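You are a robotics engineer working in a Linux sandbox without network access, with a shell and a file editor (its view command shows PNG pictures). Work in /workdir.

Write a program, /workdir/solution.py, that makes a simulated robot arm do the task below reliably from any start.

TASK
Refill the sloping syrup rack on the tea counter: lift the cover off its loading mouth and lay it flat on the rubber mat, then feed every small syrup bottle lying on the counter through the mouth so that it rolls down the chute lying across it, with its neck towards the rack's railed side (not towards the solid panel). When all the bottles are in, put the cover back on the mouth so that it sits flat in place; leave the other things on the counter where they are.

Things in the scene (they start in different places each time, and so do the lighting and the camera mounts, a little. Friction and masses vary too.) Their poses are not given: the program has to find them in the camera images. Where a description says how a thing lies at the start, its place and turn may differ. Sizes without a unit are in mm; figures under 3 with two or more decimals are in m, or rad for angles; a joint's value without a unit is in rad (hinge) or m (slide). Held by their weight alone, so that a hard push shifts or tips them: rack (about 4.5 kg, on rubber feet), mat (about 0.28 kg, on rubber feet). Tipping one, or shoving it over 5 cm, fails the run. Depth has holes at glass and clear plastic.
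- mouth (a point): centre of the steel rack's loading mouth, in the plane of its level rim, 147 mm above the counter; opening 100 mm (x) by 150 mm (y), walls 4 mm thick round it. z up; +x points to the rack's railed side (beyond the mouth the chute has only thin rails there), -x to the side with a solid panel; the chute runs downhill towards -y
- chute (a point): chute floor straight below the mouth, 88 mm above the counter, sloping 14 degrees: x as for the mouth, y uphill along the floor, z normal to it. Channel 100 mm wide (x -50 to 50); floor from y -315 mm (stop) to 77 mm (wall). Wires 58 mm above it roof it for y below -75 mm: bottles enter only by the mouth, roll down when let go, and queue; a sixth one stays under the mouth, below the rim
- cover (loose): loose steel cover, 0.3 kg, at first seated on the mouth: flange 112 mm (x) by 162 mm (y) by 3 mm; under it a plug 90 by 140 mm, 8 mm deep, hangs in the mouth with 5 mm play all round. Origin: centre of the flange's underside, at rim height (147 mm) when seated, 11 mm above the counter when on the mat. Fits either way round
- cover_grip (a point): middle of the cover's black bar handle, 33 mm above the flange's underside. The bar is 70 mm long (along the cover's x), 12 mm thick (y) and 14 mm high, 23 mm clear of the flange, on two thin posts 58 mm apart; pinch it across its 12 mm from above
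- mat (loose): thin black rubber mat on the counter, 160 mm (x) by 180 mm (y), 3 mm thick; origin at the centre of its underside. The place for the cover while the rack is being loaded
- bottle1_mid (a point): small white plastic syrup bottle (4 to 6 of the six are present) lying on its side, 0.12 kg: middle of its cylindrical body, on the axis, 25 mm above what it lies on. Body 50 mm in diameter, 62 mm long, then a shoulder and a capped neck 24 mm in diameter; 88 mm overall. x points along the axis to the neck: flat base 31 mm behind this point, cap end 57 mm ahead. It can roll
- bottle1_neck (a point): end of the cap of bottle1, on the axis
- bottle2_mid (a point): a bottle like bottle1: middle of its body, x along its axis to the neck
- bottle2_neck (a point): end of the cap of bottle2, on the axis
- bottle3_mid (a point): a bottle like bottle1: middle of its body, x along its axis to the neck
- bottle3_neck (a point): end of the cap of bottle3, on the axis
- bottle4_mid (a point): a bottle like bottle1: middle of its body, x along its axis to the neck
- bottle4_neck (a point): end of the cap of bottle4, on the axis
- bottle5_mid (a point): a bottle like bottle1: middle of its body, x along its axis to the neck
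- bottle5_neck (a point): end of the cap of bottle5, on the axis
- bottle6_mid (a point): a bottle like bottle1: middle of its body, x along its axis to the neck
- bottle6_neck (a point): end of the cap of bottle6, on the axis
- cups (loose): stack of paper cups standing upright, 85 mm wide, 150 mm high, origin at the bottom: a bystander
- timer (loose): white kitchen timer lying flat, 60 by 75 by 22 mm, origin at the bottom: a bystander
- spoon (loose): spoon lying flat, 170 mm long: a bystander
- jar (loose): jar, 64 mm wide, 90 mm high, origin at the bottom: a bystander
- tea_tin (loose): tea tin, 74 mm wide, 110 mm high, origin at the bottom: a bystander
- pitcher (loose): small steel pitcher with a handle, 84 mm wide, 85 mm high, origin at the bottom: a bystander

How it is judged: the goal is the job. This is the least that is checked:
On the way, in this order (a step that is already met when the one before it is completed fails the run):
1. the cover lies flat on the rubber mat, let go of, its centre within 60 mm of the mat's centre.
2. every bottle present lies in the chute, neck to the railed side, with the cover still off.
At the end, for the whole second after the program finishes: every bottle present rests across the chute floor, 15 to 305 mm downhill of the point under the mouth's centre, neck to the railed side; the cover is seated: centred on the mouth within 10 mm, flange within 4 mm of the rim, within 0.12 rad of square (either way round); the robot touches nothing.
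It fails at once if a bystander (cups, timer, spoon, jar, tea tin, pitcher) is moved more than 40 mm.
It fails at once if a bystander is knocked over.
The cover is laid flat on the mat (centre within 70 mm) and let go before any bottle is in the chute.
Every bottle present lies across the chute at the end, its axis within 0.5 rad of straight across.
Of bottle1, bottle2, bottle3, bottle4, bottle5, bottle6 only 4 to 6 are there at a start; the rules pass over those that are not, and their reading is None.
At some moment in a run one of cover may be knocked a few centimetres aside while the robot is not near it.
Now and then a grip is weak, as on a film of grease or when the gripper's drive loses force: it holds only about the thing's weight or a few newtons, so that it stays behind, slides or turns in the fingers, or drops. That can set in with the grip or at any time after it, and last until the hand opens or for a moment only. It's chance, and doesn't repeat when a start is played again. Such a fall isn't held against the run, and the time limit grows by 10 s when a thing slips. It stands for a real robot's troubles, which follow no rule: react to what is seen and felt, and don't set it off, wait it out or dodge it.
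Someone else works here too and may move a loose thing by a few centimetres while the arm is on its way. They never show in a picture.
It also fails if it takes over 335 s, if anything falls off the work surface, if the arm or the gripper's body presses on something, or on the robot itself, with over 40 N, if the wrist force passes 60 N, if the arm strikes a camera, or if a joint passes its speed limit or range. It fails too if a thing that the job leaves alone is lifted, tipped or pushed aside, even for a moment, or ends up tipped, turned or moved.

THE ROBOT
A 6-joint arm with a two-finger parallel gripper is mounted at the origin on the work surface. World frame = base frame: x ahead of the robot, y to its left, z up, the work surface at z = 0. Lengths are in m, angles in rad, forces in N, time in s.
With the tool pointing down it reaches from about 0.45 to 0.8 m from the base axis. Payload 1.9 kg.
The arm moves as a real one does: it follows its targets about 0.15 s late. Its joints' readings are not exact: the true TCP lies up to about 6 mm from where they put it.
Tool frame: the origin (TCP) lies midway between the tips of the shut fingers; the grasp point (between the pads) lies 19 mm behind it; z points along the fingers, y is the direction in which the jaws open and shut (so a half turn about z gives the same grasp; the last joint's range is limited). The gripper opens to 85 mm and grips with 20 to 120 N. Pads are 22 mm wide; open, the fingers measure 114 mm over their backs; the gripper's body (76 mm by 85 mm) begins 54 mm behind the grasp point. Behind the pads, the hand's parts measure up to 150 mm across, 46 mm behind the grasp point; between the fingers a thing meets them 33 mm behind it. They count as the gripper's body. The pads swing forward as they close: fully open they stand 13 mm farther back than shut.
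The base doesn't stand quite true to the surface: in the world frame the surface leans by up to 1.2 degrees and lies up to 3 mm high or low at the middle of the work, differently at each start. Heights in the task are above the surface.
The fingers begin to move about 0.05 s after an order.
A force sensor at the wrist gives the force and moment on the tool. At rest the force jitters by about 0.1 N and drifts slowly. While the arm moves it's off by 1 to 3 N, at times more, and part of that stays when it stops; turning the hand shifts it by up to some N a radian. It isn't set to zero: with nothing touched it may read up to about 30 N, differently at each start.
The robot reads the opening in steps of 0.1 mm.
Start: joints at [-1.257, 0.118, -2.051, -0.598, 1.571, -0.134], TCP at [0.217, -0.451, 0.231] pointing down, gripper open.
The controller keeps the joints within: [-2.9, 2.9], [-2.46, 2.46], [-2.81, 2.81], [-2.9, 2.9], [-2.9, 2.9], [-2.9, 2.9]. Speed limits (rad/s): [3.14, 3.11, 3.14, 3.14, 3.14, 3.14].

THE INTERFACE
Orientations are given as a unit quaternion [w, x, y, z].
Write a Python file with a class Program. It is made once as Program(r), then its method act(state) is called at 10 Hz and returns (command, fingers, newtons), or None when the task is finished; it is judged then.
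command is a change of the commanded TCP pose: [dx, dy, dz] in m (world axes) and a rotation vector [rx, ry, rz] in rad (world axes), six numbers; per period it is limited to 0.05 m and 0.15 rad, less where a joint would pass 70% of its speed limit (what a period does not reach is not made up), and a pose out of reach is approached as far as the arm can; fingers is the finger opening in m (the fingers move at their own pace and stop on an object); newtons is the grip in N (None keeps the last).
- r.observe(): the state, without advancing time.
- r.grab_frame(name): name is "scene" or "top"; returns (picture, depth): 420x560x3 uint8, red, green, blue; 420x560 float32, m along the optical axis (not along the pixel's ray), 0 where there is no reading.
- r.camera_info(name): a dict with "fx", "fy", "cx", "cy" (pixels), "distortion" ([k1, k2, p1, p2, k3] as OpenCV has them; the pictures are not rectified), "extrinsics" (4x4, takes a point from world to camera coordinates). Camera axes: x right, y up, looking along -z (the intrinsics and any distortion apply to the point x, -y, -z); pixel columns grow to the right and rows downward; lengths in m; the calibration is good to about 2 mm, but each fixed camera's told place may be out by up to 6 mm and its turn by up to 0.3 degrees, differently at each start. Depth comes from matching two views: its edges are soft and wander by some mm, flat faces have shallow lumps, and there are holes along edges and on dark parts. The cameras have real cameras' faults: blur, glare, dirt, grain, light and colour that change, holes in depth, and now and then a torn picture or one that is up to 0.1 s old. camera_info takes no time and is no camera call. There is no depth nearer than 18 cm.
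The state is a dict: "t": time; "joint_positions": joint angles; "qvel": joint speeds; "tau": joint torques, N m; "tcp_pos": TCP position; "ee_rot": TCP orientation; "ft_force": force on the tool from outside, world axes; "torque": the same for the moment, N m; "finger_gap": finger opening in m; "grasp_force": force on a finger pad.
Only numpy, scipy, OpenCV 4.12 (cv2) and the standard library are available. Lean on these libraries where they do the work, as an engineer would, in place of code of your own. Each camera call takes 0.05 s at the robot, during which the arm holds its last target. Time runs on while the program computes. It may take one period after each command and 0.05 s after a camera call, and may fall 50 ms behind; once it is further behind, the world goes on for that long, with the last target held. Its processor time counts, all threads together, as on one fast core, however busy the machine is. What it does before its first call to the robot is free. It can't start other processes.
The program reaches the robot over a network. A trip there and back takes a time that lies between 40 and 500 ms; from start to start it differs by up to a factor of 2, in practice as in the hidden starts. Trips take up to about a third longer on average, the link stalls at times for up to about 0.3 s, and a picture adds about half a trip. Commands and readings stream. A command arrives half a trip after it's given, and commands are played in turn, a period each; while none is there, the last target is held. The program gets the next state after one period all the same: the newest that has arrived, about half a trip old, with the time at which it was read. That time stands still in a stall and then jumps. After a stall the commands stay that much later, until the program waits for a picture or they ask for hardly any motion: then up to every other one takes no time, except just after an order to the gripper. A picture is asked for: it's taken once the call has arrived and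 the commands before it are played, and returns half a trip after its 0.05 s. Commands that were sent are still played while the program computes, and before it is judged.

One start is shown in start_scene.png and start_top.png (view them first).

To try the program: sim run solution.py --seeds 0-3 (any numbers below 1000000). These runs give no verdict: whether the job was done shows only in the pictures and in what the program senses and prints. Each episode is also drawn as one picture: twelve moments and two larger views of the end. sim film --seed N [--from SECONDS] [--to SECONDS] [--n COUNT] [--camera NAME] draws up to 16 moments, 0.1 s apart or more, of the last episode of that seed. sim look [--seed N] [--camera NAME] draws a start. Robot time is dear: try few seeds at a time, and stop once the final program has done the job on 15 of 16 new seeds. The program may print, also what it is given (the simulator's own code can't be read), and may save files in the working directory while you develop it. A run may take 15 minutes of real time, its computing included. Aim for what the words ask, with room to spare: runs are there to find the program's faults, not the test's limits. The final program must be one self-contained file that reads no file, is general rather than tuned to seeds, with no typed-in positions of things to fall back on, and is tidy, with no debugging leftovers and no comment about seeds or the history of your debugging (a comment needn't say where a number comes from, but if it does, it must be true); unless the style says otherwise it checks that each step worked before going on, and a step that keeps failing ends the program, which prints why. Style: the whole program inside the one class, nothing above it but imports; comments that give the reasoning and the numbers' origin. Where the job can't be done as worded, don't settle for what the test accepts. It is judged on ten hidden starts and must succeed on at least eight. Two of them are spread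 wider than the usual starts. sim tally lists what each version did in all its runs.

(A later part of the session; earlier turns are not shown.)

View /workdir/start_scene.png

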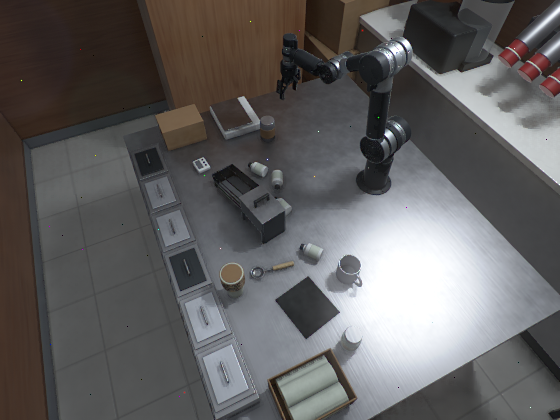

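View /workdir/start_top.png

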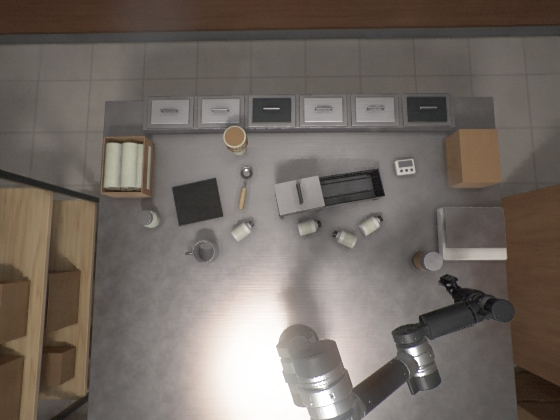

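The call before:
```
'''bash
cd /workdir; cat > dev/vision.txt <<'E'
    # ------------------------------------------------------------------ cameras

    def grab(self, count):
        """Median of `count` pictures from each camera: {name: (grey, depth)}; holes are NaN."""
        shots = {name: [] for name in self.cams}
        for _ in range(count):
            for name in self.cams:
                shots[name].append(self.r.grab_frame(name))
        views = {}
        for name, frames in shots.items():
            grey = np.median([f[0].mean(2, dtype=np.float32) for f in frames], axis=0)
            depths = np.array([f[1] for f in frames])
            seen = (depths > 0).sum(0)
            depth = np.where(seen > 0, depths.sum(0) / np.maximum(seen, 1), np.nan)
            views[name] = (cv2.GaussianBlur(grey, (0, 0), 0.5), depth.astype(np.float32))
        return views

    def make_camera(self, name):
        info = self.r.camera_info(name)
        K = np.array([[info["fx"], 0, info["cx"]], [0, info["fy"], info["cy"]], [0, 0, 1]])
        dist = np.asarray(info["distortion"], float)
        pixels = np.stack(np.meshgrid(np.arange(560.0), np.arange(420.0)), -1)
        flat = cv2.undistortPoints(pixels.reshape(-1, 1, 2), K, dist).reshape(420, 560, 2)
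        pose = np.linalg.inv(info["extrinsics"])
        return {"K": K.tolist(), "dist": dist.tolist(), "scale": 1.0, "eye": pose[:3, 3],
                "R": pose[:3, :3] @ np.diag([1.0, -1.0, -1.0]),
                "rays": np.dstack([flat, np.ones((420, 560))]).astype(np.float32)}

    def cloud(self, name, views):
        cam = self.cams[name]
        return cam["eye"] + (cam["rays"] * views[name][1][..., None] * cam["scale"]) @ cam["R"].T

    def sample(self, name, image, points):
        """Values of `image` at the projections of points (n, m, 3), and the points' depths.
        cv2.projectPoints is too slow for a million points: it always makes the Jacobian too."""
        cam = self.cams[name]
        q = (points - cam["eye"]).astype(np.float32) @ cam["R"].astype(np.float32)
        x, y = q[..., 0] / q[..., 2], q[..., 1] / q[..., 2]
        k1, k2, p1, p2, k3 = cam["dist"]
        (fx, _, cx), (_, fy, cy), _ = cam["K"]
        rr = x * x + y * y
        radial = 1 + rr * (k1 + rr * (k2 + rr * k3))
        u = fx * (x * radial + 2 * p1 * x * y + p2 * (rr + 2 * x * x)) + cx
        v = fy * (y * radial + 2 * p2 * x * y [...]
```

View /workdir/pics/t.png

View /workdir/pics/d.png

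```text
data/cap00_91343.pkl [ 0.5245 -0.007   0.     -0.025 ] 0.38 scene-top [-9.74 13.26  0.   20.  ] 0.42 
   cover-rack [array([ -2.2,  -9. , -25. ]), array([  3.7, -12.4,  -6.5])] 0.3156213716875156 0.42970352298497544
   mat [0.5795 0.4247 0.     2.774 ] 0.6253799120051865
    b 0.175 [0.2956 0.3977 0.025  4.05  ] [0.0058 0.0557 0.875 ] [-0.23    0.3947]
    b 0.218 [ 0.2965 -0.5175  0.025   3.729 ] [0.001  0.0138 0.375 ] [-0.2153 -0.5204]
    b 0.24 [ 0.3005 -0.4355  0.025   4.6435] [0.0673 0.1093 0.7083] [-0.2126 -0.4384]
    b 0.201 [0.2778 0.3417 0.025  1.6115] [0.0044 0.058  0.8333] [-0.247   0.3384]
    b 0.179 [ 0.3192 -0.4425  0.025   2.2975] [0.0683 0.0978 0.5833] [-0.1937 -0.445 ]
    b 0.417 [ 0.3695 -0.2703  0.025   5.845 ] [0.0468 0.0522 1.    ] [-0.1461 -0.2721]
    b 0.355 [0.417  0.0948 0.025  0.639 ] [0.0464 0.0499 0.9583] [-0.104   0.0936]
    b 0.429 [ 0.4214 -0.4187  0.025   1.3185] [0.0459 0.0534 0.9583] [-0.0919 -0.4198]
    b 0.327 [0.47   0.2087 0.025  0.3425] [0.0413 0.048  0.9583] [-0.0528  0.2083]
    b 0.314 [ 0.4783 -0.3415  0.025   3.7715] [-0.0041  0.049   0.7083] [-0.0362 -0.3417]
    b 0.295 [0.4946 0.585  0.025  1.2285] [0.0239 0.0865 0.7917] [-0.0338  0.5849]
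    b 0.222 [0.5193 0.6483 0.025  6.215 ] [0.0034 0.0763 0.6667] [-0.0101  0.6486]
    b 0.244 [0.5242 0.6085 0.025  0.3565] [0.0021 0.0851 0.5   ] [-0.0045  0.6089]
    b 0.361 [0.5892 0.6175 0.025  1.406 ] [0.0487 0.0852 0.4583] [0.0603 0.6188]
    b 0.17 [ 0.5749 -0.1293  0.025   1.66  ] [0.0687 0.1208 0.5   ] [ 0.0572 -0.128 ]
    b 0.465 [ 0.598 -0.405  0.025  1.3  ] [0.0452 0.0525 0.9583] [ 0.0844 -0.4034]
    b 0.353 [0.622  0.6022 0.025  3.305 ] [0.0671 0.0745 0.5833] [0.0933 0.6041]
[0.0668 0.3577 0.0467 0.2815 1.5265]
data/cap01_92448.pkl [0.6867 0.0997 0.     0.15  ] 0.3 scene-top [ 4.54 11.7   0.    0.  ] 0.52 
   cover-rack [array([ -1. ,  -6.7, -18.5]), array([ -1.3, -10.2,   6. ])] 0.3812644028376933 0.49658240514654073
   mat [0.504  0.3607 0.     0.2175] 0.5405323550515436
    b 0.193 [ 0.259  -0.3347  0.025   4.4685] [0.0403 0.1108 0.75  ] [-0.4909 -0.3711]
    b 0.188 [ 0.2703 -0.3513  0.025   2.0975] [0.0844 0.1032 0.6667] [-0.4823 -0.3891]
    b 0.21 [0.2939 0.3772 0.025  1.2675] [0.0041 0.0562 0.75  ] [-0.35    0.3277]
    b 0.183 [0.3277 0.426  0.025  3.6715] [0.0029 0.0462 0.875 ] [-0.3094  0.3708]
    b 0.478 [ 0.4047 -0.4331  0.025   1.5285] [0.0441 0.047  1.    ] [-0.3616 -0.4901]
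    b 0.365 [0.4147 0.135  0.025  5.5225] [0.0469 0.0509 0.9167] [-0.2668  0.0701]
    b 0.18 [0.4685 0.539  0.025  3.93  ] [0.0154 0.0906 0.7917] [-0.1533  0.4616]
    b 0.441 [ 0.452  -0.1085  0.025   5.645 ] [0.0482 0.0546 1.    ] [-0.2663 -0.1762]
    b 0.469 [ 0.4733 -0.3073  0.025   0.956 ] [0.0505 0.0522 0.9583] [-0.275  -0.3759]
    b 0.187 [0.469  0.5358 0.025  1.1115] [0.0266 0.0913 0.7917] [-0.1532  0.4583]
    b 0.385 [0.485  0.2008 0.025  0.4225] [0.0449 0.0501 0.9583] [-0.1875  0.1246]
    b 0.356 [0.4862 0.     0.025  4.859 ] [0.0439 0.0491 0.9167] [-0.2163 -0.0741]
    b 0.152 [0.4968 0.5847 0.025  3.894 ] [0.0067 0.0885 0.8333] [-0.1185  0.5025]
    b 0.188 [0.5272 0.563  0.025  0.366 ] [0.0015 0.0638 0.75  ] [-0.0916  0.4765]
    b 0.25 [0.6052 0.6097 0.025  0.73  ] [0.0789 0.0901 0.625 ] [-0.0075  0.511 ]
[0.0614 0.3609 0.0488 0.3119 1.4701]
data/cap02_92535.pkl [ 0.6353 -0.0008  0.     -0.0416] 0.35 scene-top [0.24 7.56 0.   0.  ] 0.45 
   cover-rack [array([ 3. , -2.7,  0. ]), array([ 1.8, -7.8,  6.5])] 0.3881189904177392 0.48100517053437697
   mat [0.57   0.3725 0.     2.846 ] 0.49430920495135044
    b 0.306 [0.3032 0.305  0.025  5.999 ] [0.0413 0.046  0.9167] [-0.3444  0.2879]
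    b 0.181 [0.325  0.4508 0.025  5.7975] [0.005  0.0341 0.9167] [-0.3287  0.4345]
    b 0.172 [0.3107 0.3935 0.025  4.481 ] [-0.0019  0.0528  0.75  ] [-0.3406  0.3766]
    b 0.24 [ 0.3325 -0.4515  0.025   4.054 ] [0.0726 0.1105 0.75  ] [-0.2838 -0.4668]
    b 0.155 [0.5152 0.6098 0.025  0.1975] [-0.0009  0.0868  0.7917] [-0.1453  0.6012]
    b 0.167 [0.5215 0.5669 0.025  0.3925] [0.0004 0.0596 0.7917] [-0.1372  0.5587]
    b 0.35 [ 0.503  -0.406   0.025   5.8085] [0.0414 0.0495 1.    ] [-0.1153 -0.4142]
    b 0.204 [0.52  0.193 0.025 5.04 ] [0.0405 0.0485 1.    ] [-0.1232  0.185 ]
    b 0.158 [0.5402 0.5943 0.025  3.5965] [0.0005 0.0709 0.5417] [-0.1196  0.5868]
    b 0.383 [ 0.541  -0.047   0.025   1.7265] [0.0461 0.0484 0.7083] [-0.0922 -0.0539]
    b 0.238 [0.6028 0.611  0.025  1.6165] [0.0592 0.0863 0.5417] [-0.0579  0.6061]
    b 0.285 [0.6055 0.5955 0.025  1.1525] [0.0312 0.0871 0.5   ] [-0.0544  0.5907]
    b 0.284 [0.6048 0.5948 0.025  1.1835] [0.0294 0.0868 0.5833] [-0.0552  0.59  ]
    b 0.285 [0.6055 0.5955 0.025  1.1525] [0.0312 0.0871 0.5833] [-0.0544  0.5907]
    b 0.284 [0.6048 0.5948 0.025  1.1835] [0.0294 0.0868 0.5833] [-0.0552  0.59  ]
    b 0.285 [0.6055 0.5955 0.025  1.1525] [0.0312 0.0871 0.5833] [-0.0544  0.5907]
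    b 0.284 [0.6048 0.5948 0.025  1.1835] [0.0294 0.0868 0.625 ] [-0.0552  0.59  ]
    b 0.28 [0.6142 0.6025 0.025  0.9015] [0.0513 0.0851 0.625 ] [-0.046   0.5981]
    b 0.295 [0.6125 0.6135 0.025  0.106 ] [0.0807 0.0874 0.5833] [-0.0482  0.609 ]
    b 0.295 [0.6124 0.6135 0.025  0.11  ] [0.0807 0.0874 0.5833] [-0.0483  0.609 ]
    b 0.174 [ 0.6388 -0.6077  0.025   3.1   ] [0.0698 0.0745 0.625 ] [ 0.0288 -0.6101]
    b 0.183 [ 0.6813 -0.169   0.025   4.586 ] [0.0493 0.0643 0.4583] [ 0.053 -0.17 ]
    b 0.186 [ 0.6865 -0.1302  0.025   4.6375] [0.0624 0.071  0.4167] [ 0.0566 -0.131 ]
    b 0.138 [ 0.7358  0.2165  0.025  -0.1885] [0.0083 0.0995 0.7083] [0.0914 0.2174]
[0.0566 0.3676 0.0512 0.2984 2.2237]
data/cap03_92568.pkl [0.521  0.1355 0.     0.275 ] 0.37 scene-top [ 7.74  5.    0.   20.  ] 0.39 
   cover-rack [array([ 1. , -7.2,  6. ]), array([  5.2, -11.5, -12.5])] 0.39136117562564793 0.44390333621078787
   mat [0.5707 0.3818 0.     3.0565] 0.5491084898209707
    b 0.142 [ 0.2973 -0.4245  0.025   1.0825] [0.0905 0.1034 0.6667] [-0.3765 -0.4758]
    b 0.209 [ 0.3213 -0.4115  0.025   4.2565] [0.0624 0.109  0.7917] [-0.3499 -0.4701]
    b 0.328 [0.3635 0.2498 0.025  1.6435] [0.0468 0.0526 1.    ] [-0.1235  0.1526]
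    b 0.237 [0.3793 0.4395 0.025  5.8385] [0.0108 0.0458 0.8333] [-0.0549  0.3303]
    b 0.226 [0.3629 0.3885 0.025  1.6285] [0.0028 0.0488 0.7917] [-0.085   0.2859]
    b 0.318 [0.4297 0.0325 0.025  0.0435] [0.045  0.0476 0.9583] [-0.121  -0.0745]
    b 0.145 [0.4745 0.5631 0.025  5.3215] [0.0635 0.0873 0.7083] [0.0712 0.4221]
    b 0.327 [ 0.485 -0.434  0.025  5.1  ] [0.0468 0.0479 1.    ] [-0.1991 -0.5377]
    b 0.198 [0.4985 0.516  0.025  5.0475] [-0.0022  0.043   0.7917] [0.0809 0.3701]
    b 0.144 [0.519  0.608  0.025  0.3715] [0.0006 0.0503 0.8333] [0.1265 0.4527]
    b 0.342 [ 0.523  -0.296   0.025   5.2875] [0.0472 0.0522 0.9583] [-0.1238 -0.416 ]
    b 0.211 [0.5365 0.5575 0.025  0.5325] [0.0001 0.0447 0.5833] [0.1291 0.3993]
    b 0.343 [0.6071 0.6288 0.025  4.7515] [0.0754 0.0842 0.5833] [0.2169 0.4479]
    b 0.342 [0.6072 0.6287 0.025  4.756 ] [0.0753 0.0844 0.5833] [0.217  0.4478]
    b 0.348 [0.6175 0.6087 0.025  1.1475] [0.0479 0.0879 0.5417] [0.2213 0.4257]
    b 0.343 [0.6175 0.6098 0.025  0.9235] [0.0539 0.0875 0.5833] [0.2215 0.4267]
    b 0.343 [0.6175 0.6098 0.025  0.9235] [0.0539 0.0875 0.5833] [0.2215 0.4267]
    b 0.2 [0.6027 0.0323 0.025  1.6875] [0.0635 0.0808 0.4583] [ 0.045  -0.1234]
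[0.0527 0.361  0.0496 0.2952 1.6642]
data/cap04_2944.pkl [ 0.6195  0.0158  0.     -0.0166] 0.34 scene-top [-4.56 -1.44  0.   20.  ] 0.34 
   cover-rack [array([  1.2,  -6.7, -25. ]), array([  4.8,  -8.7, -19. ])] 0.4272387012667241 0.4618296374639107
   mat [0.472  0.2858 0.     3.1465] 0.6497514876926919
    b 0.18 [0.3118 0.3868 0.025  5.566 ] [0.0083 0.0495 0.8333] [-0.3079  0.3697]
    b 0.171 [0.3185 0.3515 0.025  4.039 ] [0.0071 0.0223 0.875 ] [-0.3009  0.3345]
    b 0.234 [ 0.4028 -0.4315  0.025   4.8435] [0.0579 0.1081 0.75  ] [-0.2115 -0.448 ]
    b 0.2 [ 0.393  -0.4912  0.025   1.5665] [0.0133 0.1114 0.4167] [-0.2208 -0.5077]
    b 0.347 [ 0.4035 -0.1115  0.025   4.9535] [0.0422 0.0457 1.    ] [-0.2129 -0.128 ]
    b 0.181 [ 0.4105 -0.468   0.025   4.7435] [0.0955 0.1083 0.7083] [-0.2035 -0.4844]
    b 0.192 [0.4681 0.5495 0.025  4.4915] [0.0873 0.0917 0.875 ] [-0.1526  0.5335]
    b 0.358 [ 0.4492 -0.2577  0.025   0.451 ] [0.0442 0.048  1.    ] [-0.1661 -0.2739]
    b 0.218 [0.482  0.539  0.025  3.4685] [0.0578 0.089  0.8333] [-0.1387  0.5231]
    b 0.128 [0.4745 0.5652 0.025  5.6425] [0.0724 0.0905 0.8333] [-0.1463  0.5492]
    b 0.404 [0.4858 0.086  0.025  1.8015] [0.0484 0.0538 1.    ] [-0.1319  0.0701]
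    b 0.155 [ 0.492  -0.7099  0.025   4.661 ] [0.0557 0.0565 0.375 ] [-0.1204 -0.7258]
    b 0.247 [0.5117 0.557  0.025  0.47  ] [-0.0019  0.0768  0.7917] [-0.109   0.5413]
    b 0.394 [ 0.5507 -0.4158  0.025   1.795 ] [0.046  0.0509 0.9167] [-0.0636 -0.4312]
    b 0.367 [0.5965 0.6195 0.025  1.6535] [0.0671 0.0855 0.625 ] [-0.0247  0.6044]
    b 0.367 [0.5965 0.6195 0.025  1.6535] [0.0671 0.0855 0.5833] [-0.0247  0.6044]
    b 0.367 [0.5965 0.6195 0.025  1.6535] [0.0671 0.0855 0.5833] [-0.0247  0.6044]
    b 0.157 [ 0.6265 -0.6085  0.025   5.0325] [0.0401 0.1117 0.625 ] [ 0.0134 -0.6235]
    b 0.321 [0.5983 0.6045 0.025  1.695 ] [0.064  0.0857 0.5417] [-0.0228  0.5893]
    b 0.172 [ 0.6687 -0.1167  0.025   4.6875] [0.0641 0.0705 0.4167] [ 0.0524 -0.1314]
[0.0514 0.3652 0.0492 0.2802 1.519 ]
data/cap05_3205.pkl [0.6067 0.0215 0.     0.025 ] 0.37 scene-top [-8.74  9.    0.   20.  ] 0.4 
   cover-rack [array([-1.5, -3.7, 12.5]), array([ 2.7, -6.5,  6. ])] 0.3996372088047249 0.4552282323113832
   mat [0.5875 0.3518 0.     3.039 ] 0.5378936409682656
    b 0.158 [ 0.3375 -0.4765  0.025   4.5335] [0.1018 0.1086 0.4583] [-0.2823 -0.4929]
    b 0.175 [0.313  0.4177 0.025  3.2415] [0.015  0.0392 0.8333] [-0.2755  0.4016]
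    b 0.216 [0.3047 0.368  0.025  1.1935] [0.0026 0.0496 0.75  ] [-0.2855  0.3522]
    b 0.158 [ 0.354  -0.4176  0.025   4.9775] [0.0003 0.0744 0.6667] [-0.2637 -0.4346]
    b 0.231 [ 0.3438 -0.5307  0.025   1.4675] [0.039  0.1086 0.375 ] [-0.2779 -0.5473]
    b 0.21 [ 0.3608 -0.4458  0.025   4.5575] [0.0375 0.1101 0.625 ] [-0.258 -0.463]
    b 0.389 [ 0.3653 -0.3448  0.025   3.9425] [0.0422 0.0479 0.9167] [-0.2499 -0.3622]
    b 0.467 [0.4143 0.1112 0.025  0.42  ] [0.0486 0.0514 0.9167] [-0.185   0.0918]
    b 0.368 [0.4122 0.2712 0.025  1.8885] [0.0464 0.051  1.    ] [-0.1814  0.2517]
    b 0.412 [ 0.424  -0.1867  0.025   5.3125] [0.0424 0.049  1.    ] [-0.1857 -0.2063]
    b 0.195 [0.4775 0.5811 0.025  0.5915] [0.0296 0.088  0.75  ] [-0.1053  0.5591]
    b 0.424 [ 0.4617 -0.0813  0.025   1.7425] [0.0488 0.0506 1.    ] [-0.1443 -0.1023]
    b 0.394 [ 0.4748 -0.4415  0.025   5.4025] [0.0438 0.0502 0.9583] [-0.1439 -0.4627]
    b 0.234 [0.4826 0.5802 0.025  0.4485] [0.0475 0.0866 0.8333] [-0.1003  0.5581]
    b 0.197 [ 0.4947 -0.5738  0.025   4.705 ] [0.0507 0.0557 0.5   ] [-0.1286 -0.5956]
    b 0.179 [0.4793 0.6188 0.025  5.8   ] [0.0101 0.0918 0.8333] [-0.1023  0.5967]
    b 0.221 [0.5193 0.6144 0.025  0.2215] [-0.0032  0.0891  0.625 ] [-0.0624  0.591 ]
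    b 0.308 [0.5905 0.6085 0.025  0.766 ] [0.07   0.0888 0.5   ] [0.0085 0.5826]
    b 0.308 [0.5905 0.6085 0.025  0.766 ] [0.07   0.0888 0.5   ] [0.0085 0.5826]
    b 0.308 [0.5905 0.6085 0.025  0.766 ] [0.07   0.0888 0.5833] [0.0085 0.5826]
    b 0.308 [0.5905 0.6085 0.025  0.766 ] [0.07   0.0888 0.5417] [0.0085 0.5826]
    b 0.323 [0.6007 0.6275 0.025  4.451 ] [0.0708 0.09   0.5417] [0.0194 0.6012]
    b 0.165 [ 0.6372 -0.6128  0.025   2.7885] [0.0757 0.0953 0.625 ] [ 0.0125 -0.6396]
    b 0.358 [0.6183 0.5993 0.025  0.1975] [0.0765 0.0833 0.4583] [0.0359 0.5724]
    b 0.222 [ 0.6567 -0.1604  0.025   4.7175] [0.0457 0.061  0.4583] [ 0.0478 -0.1882]
    b 0.225 [ 0.6583 -0.0973  0.025   1.635 ] [0.0601 0.0885 0.4167] [ 0.0515 -0.1251]
[0.0441 0.292  0.0374 0.2275 2.0446]
data/cap06_3690.pkl [0.686  0.0727 0.     0.075 ] 0.35 scene-top [ 3.54  4.24  0.   20.  ] 0.47 
   cover-rack [array([ 0. , -3.5,  0. ]), array([  4.2,  -6. , -14. ])] 0.42754677423144966 0.517075692607439
   mat [0.4967 0.4246 0.     0.5515] 0.6533559185265712
    b 0.174 [0.1702 0.454  0.025  0.26  ] [0.0149 0.0548 0.875 ] [-0.4835  0.4217]
    b 0.215 [0.215  0.4192 0.025  2.1035] [0.0025 0.0602 0.7917] [-0.4419  0.3833]
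    b 0.152 [ 0.3415 -0.474   0.025   4.7665] [0.106  0.1136 0.625 ] [-0.3916 -0.5174]
    b 0.214 [ 0.3715 -0.4395  0.025   4.87  ] [0.0615 0.1128 0.75  ] [-0.3588 -0.4856]
    b 0.295 [0.3652 0.3403 0.025  1.536 ] [0.0469 0.051  1.    ] [-0.2988  0.2919]
    b 0.141 [0.4035 0.6246 0.025  5.0115] [0.0786 0.088  0.75  ] [-0.2366  0.5719]
    b 0.219 [0.4315 0.6052 0.025  3.3985] [0.0264 0.0858 0.7917] [-0.2103  0.5503]
    b 0.151 [0.4233 0.6777 0.025  4.4385] [0.0004 0.0868 0.8333] [-0.2123  0.6232]
    b 0.377 [ 0.4264 -0.3303  0.025   5.975 ] [0.0444 0.0504 1.    ] [-0.2948 -0.3815]
    b 0.219 [0.4315 0.6052 0.025  3.3985] [0.0264 0.0858 0.7083] [-0.2103  0.5503]
    b 0.335 [ 0.4594 -0.136   0.025  -0.0815] [0.0453 0.0519 0.9583] [-0.2454 -0.1907]
    b 0.379 [ 0.4765 -0.434   0.025   0.106 ] [0.0473 0.0512 1.    ] [-0.2537 -0.4891]
    b 0.38 [0.5087 0.037  0.025  5.999 ] [0.0456 0.0487 1.    ] [-0.1816 -0.0225]
    b 0.381 [ 0.5785 -0.2668  0.025   1.3685] [0.0473 0.0512 0.9167] [-0.1379 -0.3311]
    b 0.338 [0.6028 0.6243 0.025  4.87  ] [0.0542 0.082  0.5417] [-0.0381  0.5547]
    b 0.338 [0.6028 0.6243 0.025  4.87  ] [0.0542 0.082  0.5417] [-0.0381  0.5547]
    b 0.338 [0.6178 0.6058 0.025  0.7985] [0.0605 0.083  0.5417] [-0.0247  0.535 ]
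    b 0.338 [0.6028 0.6243 0.025  4.87  ] [0.0542 0.082  0.5417] [-0.0381  0.5547]
    b 0.338 [0.6178 0.6058 0.025  0.7985] [0.0605 0.083  0.5833] [-0.0247  0.535 ]
    b 0.338 [0.6178 0.6058 0.025  0.7985] [0.0605 0.083  0.5   ] [-0.0247  0.535 ]
    b 0.338 [0.6178 0.6058 0.025  0.7985] [0.0605 0.083  0.5   ] [-0.0247  0.535 ]
    b 0.338 [0.6178 0.6058 0.025  0.7985] [0.0605 0.083  0.5417] [-0.0247  0.535 ]
    b 0.338 [0.6178 0.6058 0.025  0.7985] [0.0605 0.083  0.5   ] [-0.0247  0.535 ]
[0.0531 0.3386 0.0442 0.2697 2.0945]
data/cap07_3932.pkl [0.7003 0.1202 0.     0.025 ] 0.28 scene-top [ 3.54  4.7   0.   20.  ] 0.53 
   cover-rack [array([-5.6, -6.3, -7.5]), array([ -2.5, -11.5,  25. ])] 0.45281545200474116 0.4657956545818756
   mat [0.4683 0.4633 0.     2.9915] 0.5187017696597075
    b 0.179 [0.278  0.3702 0.025  4.356 ] [0.0108 0.0564 0.875 ] [-0.4151  0.2623]
    b 0.181 [0.3026 0.2919 0.025  3.5515] [0.0017 0.0188 0.75  ] [-0.3933  0.1832]
    b 0.214 [ 0.3735 -0.4725  0.025   4.3485] [0.0968 0.1058 0.6667] [-0.3491 -0.5833]
    b 0.301 [ 0.4031 -0.4308  0.025   4.5965] [0.0035 0.1051 0.625 ] [-0.3182 -0.5425]
    b 0.356 [ 0.3997 -0.3543  0.025   1.6535] [0.0492 0.0524 1.    ] [-0.3188 -0.466 ]
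    b 0.282 [ 0.4095 -0.22    0.025   2.0125] [0.0419 0.0514 1.    ] [-0.3043 -0.3321]
    b 0.231 [0.4625 0.0672 0.025  1.541 ] [0.0391 0.0483 1.    ] [-0.2414 -0.0469]
    b 0.327 [ 0.4927 -0.3985  0.025   1.4435] [0.0443 0.049  1.    ] [-0.2274 -0.5134]
    b 0.269 [ 0.4785 -0.5593  0.025   0.0815] [0.0544 0.0561 0.5   ] [-0.2473 -0.6736]
    b 0.223 [0.5205 0.6792 0.025  1.921 ] [0.0055 0.083  0.8333] [-0.1619  0.5627]
    b 0.32 [0.6138 0.6063 0.025  0.1925] [0.0715 0.088  0.5833] [-0.0713  0.4865]
    b 0.32 [0.6138 0.6063 0.025  0.1925] [0.0715 0.088  0.5833] [-0.0713  0.4865]
    b 0.171 [ 0.782  -0.1152  0.025   0.    ] [-0.0016  0.0459  0.375 ] [ 0.0716 -0.2405]
[0.0525 0.3608 0.0465 0.2955 1.2316]
```

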